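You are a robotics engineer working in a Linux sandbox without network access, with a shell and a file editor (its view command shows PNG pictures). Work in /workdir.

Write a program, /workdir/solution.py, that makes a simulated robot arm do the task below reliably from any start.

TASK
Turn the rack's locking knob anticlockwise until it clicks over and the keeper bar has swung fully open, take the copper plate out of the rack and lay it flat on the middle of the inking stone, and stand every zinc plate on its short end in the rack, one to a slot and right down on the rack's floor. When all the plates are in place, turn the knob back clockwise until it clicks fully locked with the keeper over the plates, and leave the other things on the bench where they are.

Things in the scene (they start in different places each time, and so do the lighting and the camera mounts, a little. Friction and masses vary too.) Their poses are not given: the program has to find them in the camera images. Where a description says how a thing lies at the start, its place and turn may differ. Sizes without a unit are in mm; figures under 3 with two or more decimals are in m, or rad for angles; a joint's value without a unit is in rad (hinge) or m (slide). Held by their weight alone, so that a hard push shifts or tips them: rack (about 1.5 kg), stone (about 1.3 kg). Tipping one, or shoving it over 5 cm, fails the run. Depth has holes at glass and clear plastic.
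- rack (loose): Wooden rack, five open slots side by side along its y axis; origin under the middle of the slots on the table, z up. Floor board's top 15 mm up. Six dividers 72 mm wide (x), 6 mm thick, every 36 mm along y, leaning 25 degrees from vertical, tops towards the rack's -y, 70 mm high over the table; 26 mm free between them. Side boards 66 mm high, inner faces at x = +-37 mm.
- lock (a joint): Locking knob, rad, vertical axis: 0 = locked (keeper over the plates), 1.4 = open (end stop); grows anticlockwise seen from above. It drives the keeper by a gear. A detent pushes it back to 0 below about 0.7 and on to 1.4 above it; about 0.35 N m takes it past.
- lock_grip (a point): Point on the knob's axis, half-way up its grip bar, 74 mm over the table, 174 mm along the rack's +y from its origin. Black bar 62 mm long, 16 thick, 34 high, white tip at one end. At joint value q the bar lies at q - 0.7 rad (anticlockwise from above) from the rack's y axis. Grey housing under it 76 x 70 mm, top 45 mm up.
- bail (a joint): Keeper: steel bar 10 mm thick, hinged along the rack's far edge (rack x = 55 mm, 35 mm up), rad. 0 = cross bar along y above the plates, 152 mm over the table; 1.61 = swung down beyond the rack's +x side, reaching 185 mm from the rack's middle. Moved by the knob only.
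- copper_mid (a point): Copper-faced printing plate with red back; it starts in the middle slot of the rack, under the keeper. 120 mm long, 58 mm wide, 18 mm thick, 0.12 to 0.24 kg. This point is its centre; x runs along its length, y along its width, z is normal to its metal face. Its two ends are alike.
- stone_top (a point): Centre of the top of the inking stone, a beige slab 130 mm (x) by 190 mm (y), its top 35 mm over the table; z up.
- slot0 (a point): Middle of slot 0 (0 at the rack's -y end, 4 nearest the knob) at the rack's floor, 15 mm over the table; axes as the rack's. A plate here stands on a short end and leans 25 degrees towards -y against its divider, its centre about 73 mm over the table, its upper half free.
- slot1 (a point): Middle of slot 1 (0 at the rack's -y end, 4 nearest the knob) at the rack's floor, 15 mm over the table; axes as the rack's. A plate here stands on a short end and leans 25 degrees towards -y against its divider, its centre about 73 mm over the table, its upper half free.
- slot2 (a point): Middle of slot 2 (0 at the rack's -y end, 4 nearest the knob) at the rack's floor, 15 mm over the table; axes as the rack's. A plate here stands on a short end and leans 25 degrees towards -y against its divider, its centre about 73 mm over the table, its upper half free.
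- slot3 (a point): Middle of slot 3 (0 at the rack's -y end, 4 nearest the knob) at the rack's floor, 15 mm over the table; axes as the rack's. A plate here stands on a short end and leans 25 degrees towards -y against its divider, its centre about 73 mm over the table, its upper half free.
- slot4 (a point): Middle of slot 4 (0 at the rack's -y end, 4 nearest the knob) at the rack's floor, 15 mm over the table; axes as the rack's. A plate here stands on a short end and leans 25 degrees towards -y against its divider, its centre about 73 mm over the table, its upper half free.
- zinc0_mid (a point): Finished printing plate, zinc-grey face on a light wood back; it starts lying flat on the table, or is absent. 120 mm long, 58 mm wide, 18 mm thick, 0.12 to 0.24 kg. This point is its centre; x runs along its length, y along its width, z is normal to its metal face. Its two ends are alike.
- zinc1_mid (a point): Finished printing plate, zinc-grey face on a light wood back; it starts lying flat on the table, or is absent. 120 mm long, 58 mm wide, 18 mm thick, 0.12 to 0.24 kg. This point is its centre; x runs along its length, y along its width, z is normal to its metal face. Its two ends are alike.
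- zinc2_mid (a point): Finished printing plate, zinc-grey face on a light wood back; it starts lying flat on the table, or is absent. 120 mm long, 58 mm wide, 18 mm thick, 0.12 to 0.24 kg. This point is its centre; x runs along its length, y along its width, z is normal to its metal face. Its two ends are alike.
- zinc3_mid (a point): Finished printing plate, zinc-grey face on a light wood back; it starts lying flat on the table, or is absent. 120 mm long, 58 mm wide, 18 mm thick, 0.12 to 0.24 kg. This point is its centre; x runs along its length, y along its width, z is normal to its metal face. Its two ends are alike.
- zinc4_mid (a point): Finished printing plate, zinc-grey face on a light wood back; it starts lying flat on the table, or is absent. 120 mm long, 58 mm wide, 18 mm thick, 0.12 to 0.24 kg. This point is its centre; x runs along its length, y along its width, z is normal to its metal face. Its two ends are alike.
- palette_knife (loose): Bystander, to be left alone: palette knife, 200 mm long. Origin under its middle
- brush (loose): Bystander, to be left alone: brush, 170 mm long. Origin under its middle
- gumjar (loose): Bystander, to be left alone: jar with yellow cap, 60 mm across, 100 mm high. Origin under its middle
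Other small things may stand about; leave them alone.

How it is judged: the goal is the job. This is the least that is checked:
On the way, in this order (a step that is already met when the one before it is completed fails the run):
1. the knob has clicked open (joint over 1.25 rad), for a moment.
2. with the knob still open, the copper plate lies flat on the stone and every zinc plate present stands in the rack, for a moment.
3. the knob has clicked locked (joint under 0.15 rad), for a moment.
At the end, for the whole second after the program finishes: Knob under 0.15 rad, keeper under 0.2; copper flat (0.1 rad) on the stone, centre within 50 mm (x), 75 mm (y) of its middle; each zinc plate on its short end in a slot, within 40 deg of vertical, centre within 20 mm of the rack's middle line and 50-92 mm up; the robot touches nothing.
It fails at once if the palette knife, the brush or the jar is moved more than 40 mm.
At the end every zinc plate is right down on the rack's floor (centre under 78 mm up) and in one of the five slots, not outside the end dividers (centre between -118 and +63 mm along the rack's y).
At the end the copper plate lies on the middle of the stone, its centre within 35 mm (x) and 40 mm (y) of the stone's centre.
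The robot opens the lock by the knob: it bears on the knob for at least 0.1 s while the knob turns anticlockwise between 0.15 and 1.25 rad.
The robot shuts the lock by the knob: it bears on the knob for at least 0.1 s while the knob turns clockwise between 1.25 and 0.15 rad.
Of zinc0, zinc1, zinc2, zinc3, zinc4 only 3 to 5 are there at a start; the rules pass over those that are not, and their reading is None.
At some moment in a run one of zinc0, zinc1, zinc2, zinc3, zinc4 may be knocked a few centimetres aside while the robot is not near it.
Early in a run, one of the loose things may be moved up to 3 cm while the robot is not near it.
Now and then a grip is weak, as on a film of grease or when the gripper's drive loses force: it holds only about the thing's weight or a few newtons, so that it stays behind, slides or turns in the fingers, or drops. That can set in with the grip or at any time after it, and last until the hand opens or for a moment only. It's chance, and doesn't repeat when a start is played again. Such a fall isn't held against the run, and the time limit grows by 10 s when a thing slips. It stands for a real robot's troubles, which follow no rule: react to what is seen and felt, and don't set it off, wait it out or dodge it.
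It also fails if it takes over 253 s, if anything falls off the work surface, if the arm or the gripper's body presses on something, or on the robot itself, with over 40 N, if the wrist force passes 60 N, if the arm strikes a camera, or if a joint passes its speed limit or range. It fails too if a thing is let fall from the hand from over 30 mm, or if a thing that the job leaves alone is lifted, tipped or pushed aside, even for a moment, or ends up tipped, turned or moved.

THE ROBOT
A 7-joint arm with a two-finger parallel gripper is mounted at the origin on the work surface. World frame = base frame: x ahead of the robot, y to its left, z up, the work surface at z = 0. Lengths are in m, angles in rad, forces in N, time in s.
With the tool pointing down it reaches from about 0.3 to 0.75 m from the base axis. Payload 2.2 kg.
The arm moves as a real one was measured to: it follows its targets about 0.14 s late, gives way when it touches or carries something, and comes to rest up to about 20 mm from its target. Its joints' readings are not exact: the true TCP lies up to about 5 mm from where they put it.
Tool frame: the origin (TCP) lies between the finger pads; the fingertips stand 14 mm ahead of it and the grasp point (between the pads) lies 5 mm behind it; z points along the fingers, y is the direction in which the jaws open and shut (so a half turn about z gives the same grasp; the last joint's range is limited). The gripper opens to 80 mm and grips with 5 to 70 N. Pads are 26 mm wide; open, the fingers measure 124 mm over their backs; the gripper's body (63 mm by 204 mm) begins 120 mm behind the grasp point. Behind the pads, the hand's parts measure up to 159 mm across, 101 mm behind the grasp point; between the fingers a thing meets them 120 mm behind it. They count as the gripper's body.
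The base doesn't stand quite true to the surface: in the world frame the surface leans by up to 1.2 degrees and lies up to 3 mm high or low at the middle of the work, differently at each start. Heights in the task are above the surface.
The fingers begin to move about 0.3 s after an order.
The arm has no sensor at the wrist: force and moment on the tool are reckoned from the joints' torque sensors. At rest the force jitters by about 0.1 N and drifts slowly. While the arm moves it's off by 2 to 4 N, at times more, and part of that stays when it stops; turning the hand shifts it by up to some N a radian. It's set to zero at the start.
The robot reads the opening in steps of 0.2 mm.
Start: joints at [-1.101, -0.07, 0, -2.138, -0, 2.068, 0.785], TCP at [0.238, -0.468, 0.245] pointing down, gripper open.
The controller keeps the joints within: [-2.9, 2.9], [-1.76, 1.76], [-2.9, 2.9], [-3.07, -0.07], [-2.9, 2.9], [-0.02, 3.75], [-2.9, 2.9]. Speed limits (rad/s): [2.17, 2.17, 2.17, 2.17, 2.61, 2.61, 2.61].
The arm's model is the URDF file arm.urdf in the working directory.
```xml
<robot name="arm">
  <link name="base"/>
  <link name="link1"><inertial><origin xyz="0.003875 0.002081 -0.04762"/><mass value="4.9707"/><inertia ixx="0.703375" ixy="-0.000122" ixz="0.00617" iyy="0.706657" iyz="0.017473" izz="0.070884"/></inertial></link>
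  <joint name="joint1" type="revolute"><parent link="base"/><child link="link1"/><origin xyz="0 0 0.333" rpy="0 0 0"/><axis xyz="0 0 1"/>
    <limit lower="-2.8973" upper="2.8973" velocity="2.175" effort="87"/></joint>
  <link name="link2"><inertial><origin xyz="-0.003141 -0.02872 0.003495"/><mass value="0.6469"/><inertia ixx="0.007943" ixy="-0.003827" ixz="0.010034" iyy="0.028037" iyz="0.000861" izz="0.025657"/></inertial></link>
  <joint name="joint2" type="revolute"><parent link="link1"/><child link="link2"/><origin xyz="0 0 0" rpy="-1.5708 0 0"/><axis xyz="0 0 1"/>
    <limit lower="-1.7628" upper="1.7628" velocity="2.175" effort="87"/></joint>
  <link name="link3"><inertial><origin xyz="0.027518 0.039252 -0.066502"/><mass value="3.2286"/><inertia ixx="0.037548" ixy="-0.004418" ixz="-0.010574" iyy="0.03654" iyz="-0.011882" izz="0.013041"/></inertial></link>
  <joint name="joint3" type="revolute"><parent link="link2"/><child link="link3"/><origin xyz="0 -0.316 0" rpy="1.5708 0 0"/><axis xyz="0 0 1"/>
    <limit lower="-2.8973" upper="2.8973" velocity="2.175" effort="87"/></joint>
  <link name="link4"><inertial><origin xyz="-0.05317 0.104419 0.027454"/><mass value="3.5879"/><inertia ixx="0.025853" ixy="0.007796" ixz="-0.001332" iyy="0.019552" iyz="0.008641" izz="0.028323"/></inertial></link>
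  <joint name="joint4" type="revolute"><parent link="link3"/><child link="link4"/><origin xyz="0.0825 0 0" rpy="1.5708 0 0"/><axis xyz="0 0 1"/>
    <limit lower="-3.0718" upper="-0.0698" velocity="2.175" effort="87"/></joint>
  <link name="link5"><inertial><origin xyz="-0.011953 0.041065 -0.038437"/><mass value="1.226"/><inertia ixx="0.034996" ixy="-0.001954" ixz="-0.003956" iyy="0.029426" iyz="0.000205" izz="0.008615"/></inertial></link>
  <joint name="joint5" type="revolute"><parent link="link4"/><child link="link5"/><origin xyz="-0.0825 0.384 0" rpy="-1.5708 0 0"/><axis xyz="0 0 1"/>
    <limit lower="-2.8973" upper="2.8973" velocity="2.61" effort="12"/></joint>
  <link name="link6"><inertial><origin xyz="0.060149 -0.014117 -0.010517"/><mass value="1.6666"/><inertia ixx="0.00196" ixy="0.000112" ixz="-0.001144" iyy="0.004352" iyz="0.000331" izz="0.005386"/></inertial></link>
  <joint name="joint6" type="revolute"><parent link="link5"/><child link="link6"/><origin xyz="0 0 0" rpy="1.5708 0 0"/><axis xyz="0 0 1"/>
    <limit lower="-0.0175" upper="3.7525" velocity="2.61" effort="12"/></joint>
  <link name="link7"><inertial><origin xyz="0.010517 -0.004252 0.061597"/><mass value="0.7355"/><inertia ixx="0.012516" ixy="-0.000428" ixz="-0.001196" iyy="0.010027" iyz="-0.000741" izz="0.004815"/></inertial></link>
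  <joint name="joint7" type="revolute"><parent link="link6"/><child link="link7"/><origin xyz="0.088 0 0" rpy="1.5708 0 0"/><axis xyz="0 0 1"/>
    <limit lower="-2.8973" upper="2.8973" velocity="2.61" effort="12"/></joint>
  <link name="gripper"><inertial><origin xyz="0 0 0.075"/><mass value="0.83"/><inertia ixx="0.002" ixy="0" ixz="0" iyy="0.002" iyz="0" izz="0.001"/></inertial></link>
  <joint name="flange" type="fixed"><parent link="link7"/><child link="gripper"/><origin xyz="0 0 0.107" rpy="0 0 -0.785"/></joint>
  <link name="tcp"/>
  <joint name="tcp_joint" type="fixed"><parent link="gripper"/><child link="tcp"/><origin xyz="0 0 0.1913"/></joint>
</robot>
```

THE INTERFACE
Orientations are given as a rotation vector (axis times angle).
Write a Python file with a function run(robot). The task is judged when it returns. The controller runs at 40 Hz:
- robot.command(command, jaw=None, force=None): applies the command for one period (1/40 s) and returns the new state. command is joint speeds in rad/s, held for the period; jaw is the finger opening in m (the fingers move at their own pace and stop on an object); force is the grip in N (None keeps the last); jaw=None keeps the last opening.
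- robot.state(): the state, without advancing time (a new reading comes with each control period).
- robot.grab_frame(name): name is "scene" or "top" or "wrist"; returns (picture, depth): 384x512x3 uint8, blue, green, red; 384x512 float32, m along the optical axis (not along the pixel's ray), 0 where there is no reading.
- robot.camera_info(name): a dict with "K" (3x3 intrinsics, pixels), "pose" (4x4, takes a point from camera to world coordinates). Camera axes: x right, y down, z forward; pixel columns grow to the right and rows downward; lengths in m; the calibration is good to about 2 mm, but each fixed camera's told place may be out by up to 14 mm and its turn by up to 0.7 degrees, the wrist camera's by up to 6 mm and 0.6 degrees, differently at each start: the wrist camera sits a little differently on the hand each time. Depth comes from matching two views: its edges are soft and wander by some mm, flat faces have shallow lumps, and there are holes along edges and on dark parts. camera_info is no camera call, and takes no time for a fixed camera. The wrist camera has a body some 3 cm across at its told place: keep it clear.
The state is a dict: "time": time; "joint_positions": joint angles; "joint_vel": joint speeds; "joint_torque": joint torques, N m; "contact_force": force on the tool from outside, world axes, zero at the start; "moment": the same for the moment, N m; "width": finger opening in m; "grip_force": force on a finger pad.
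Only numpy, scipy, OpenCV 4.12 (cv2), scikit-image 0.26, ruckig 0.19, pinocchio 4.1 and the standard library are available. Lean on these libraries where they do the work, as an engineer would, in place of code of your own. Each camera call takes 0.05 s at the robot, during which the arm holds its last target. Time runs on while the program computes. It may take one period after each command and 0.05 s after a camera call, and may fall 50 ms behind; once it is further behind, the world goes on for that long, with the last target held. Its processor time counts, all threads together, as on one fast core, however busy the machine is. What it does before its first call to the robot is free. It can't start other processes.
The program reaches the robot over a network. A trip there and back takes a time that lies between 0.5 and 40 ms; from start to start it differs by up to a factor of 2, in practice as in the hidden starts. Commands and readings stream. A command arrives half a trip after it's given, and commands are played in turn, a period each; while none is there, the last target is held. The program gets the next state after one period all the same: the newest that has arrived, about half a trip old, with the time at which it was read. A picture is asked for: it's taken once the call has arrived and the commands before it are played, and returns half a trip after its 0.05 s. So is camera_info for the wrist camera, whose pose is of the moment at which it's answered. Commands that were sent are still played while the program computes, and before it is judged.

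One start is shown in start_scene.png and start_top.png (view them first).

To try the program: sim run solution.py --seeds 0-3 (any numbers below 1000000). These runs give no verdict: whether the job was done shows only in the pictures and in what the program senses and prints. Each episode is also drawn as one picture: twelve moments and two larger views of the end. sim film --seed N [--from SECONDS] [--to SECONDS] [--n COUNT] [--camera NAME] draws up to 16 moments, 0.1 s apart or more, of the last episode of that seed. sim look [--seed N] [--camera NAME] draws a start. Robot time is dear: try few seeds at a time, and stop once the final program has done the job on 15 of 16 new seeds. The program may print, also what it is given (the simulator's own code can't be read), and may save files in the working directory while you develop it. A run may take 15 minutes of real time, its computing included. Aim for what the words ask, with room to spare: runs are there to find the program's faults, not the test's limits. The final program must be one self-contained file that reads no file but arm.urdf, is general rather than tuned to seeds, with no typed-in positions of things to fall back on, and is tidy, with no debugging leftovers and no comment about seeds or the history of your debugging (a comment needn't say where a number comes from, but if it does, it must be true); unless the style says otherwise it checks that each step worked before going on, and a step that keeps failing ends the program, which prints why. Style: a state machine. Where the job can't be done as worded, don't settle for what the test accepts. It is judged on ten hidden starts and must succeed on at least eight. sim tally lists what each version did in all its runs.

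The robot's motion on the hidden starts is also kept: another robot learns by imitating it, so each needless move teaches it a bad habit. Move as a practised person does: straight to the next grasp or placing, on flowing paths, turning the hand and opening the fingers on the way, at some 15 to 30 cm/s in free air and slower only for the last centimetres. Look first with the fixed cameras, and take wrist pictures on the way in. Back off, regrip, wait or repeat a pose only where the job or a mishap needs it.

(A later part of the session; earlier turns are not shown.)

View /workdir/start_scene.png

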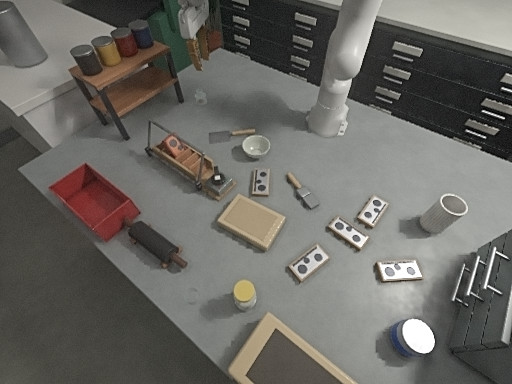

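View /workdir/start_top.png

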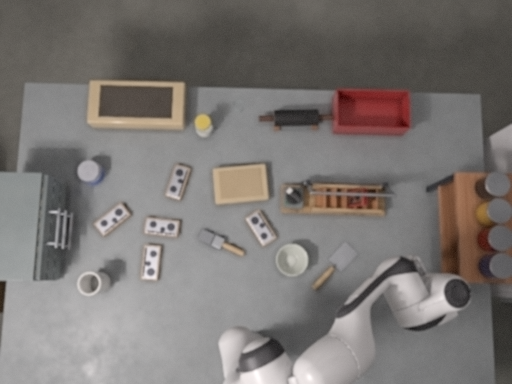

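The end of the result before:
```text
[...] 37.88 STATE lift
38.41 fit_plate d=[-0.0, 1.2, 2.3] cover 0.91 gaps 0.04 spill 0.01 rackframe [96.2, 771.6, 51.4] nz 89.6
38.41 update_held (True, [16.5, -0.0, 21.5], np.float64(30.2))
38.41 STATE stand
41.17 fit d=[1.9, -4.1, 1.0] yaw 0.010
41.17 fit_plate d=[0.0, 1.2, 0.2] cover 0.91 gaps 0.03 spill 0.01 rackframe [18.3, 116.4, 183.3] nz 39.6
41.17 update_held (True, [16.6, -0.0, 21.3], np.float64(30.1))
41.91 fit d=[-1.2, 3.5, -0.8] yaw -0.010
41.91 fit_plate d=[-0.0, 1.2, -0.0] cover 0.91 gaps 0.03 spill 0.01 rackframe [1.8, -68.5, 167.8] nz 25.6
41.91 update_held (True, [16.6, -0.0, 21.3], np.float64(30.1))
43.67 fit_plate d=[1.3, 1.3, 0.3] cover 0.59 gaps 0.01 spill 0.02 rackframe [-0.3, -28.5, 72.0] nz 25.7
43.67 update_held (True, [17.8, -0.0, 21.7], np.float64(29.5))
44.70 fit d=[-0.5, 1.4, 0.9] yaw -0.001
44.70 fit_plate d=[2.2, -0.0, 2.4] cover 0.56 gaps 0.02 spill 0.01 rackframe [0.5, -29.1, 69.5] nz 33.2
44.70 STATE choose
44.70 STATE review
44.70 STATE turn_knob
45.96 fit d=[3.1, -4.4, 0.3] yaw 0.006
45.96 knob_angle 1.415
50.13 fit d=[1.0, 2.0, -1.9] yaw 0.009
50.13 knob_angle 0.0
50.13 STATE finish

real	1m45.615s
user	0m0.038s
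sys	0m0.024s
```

View /workdir/pics/film_29_0.png

View /workdir/pics/p.png

View /workdir/pics/w.png

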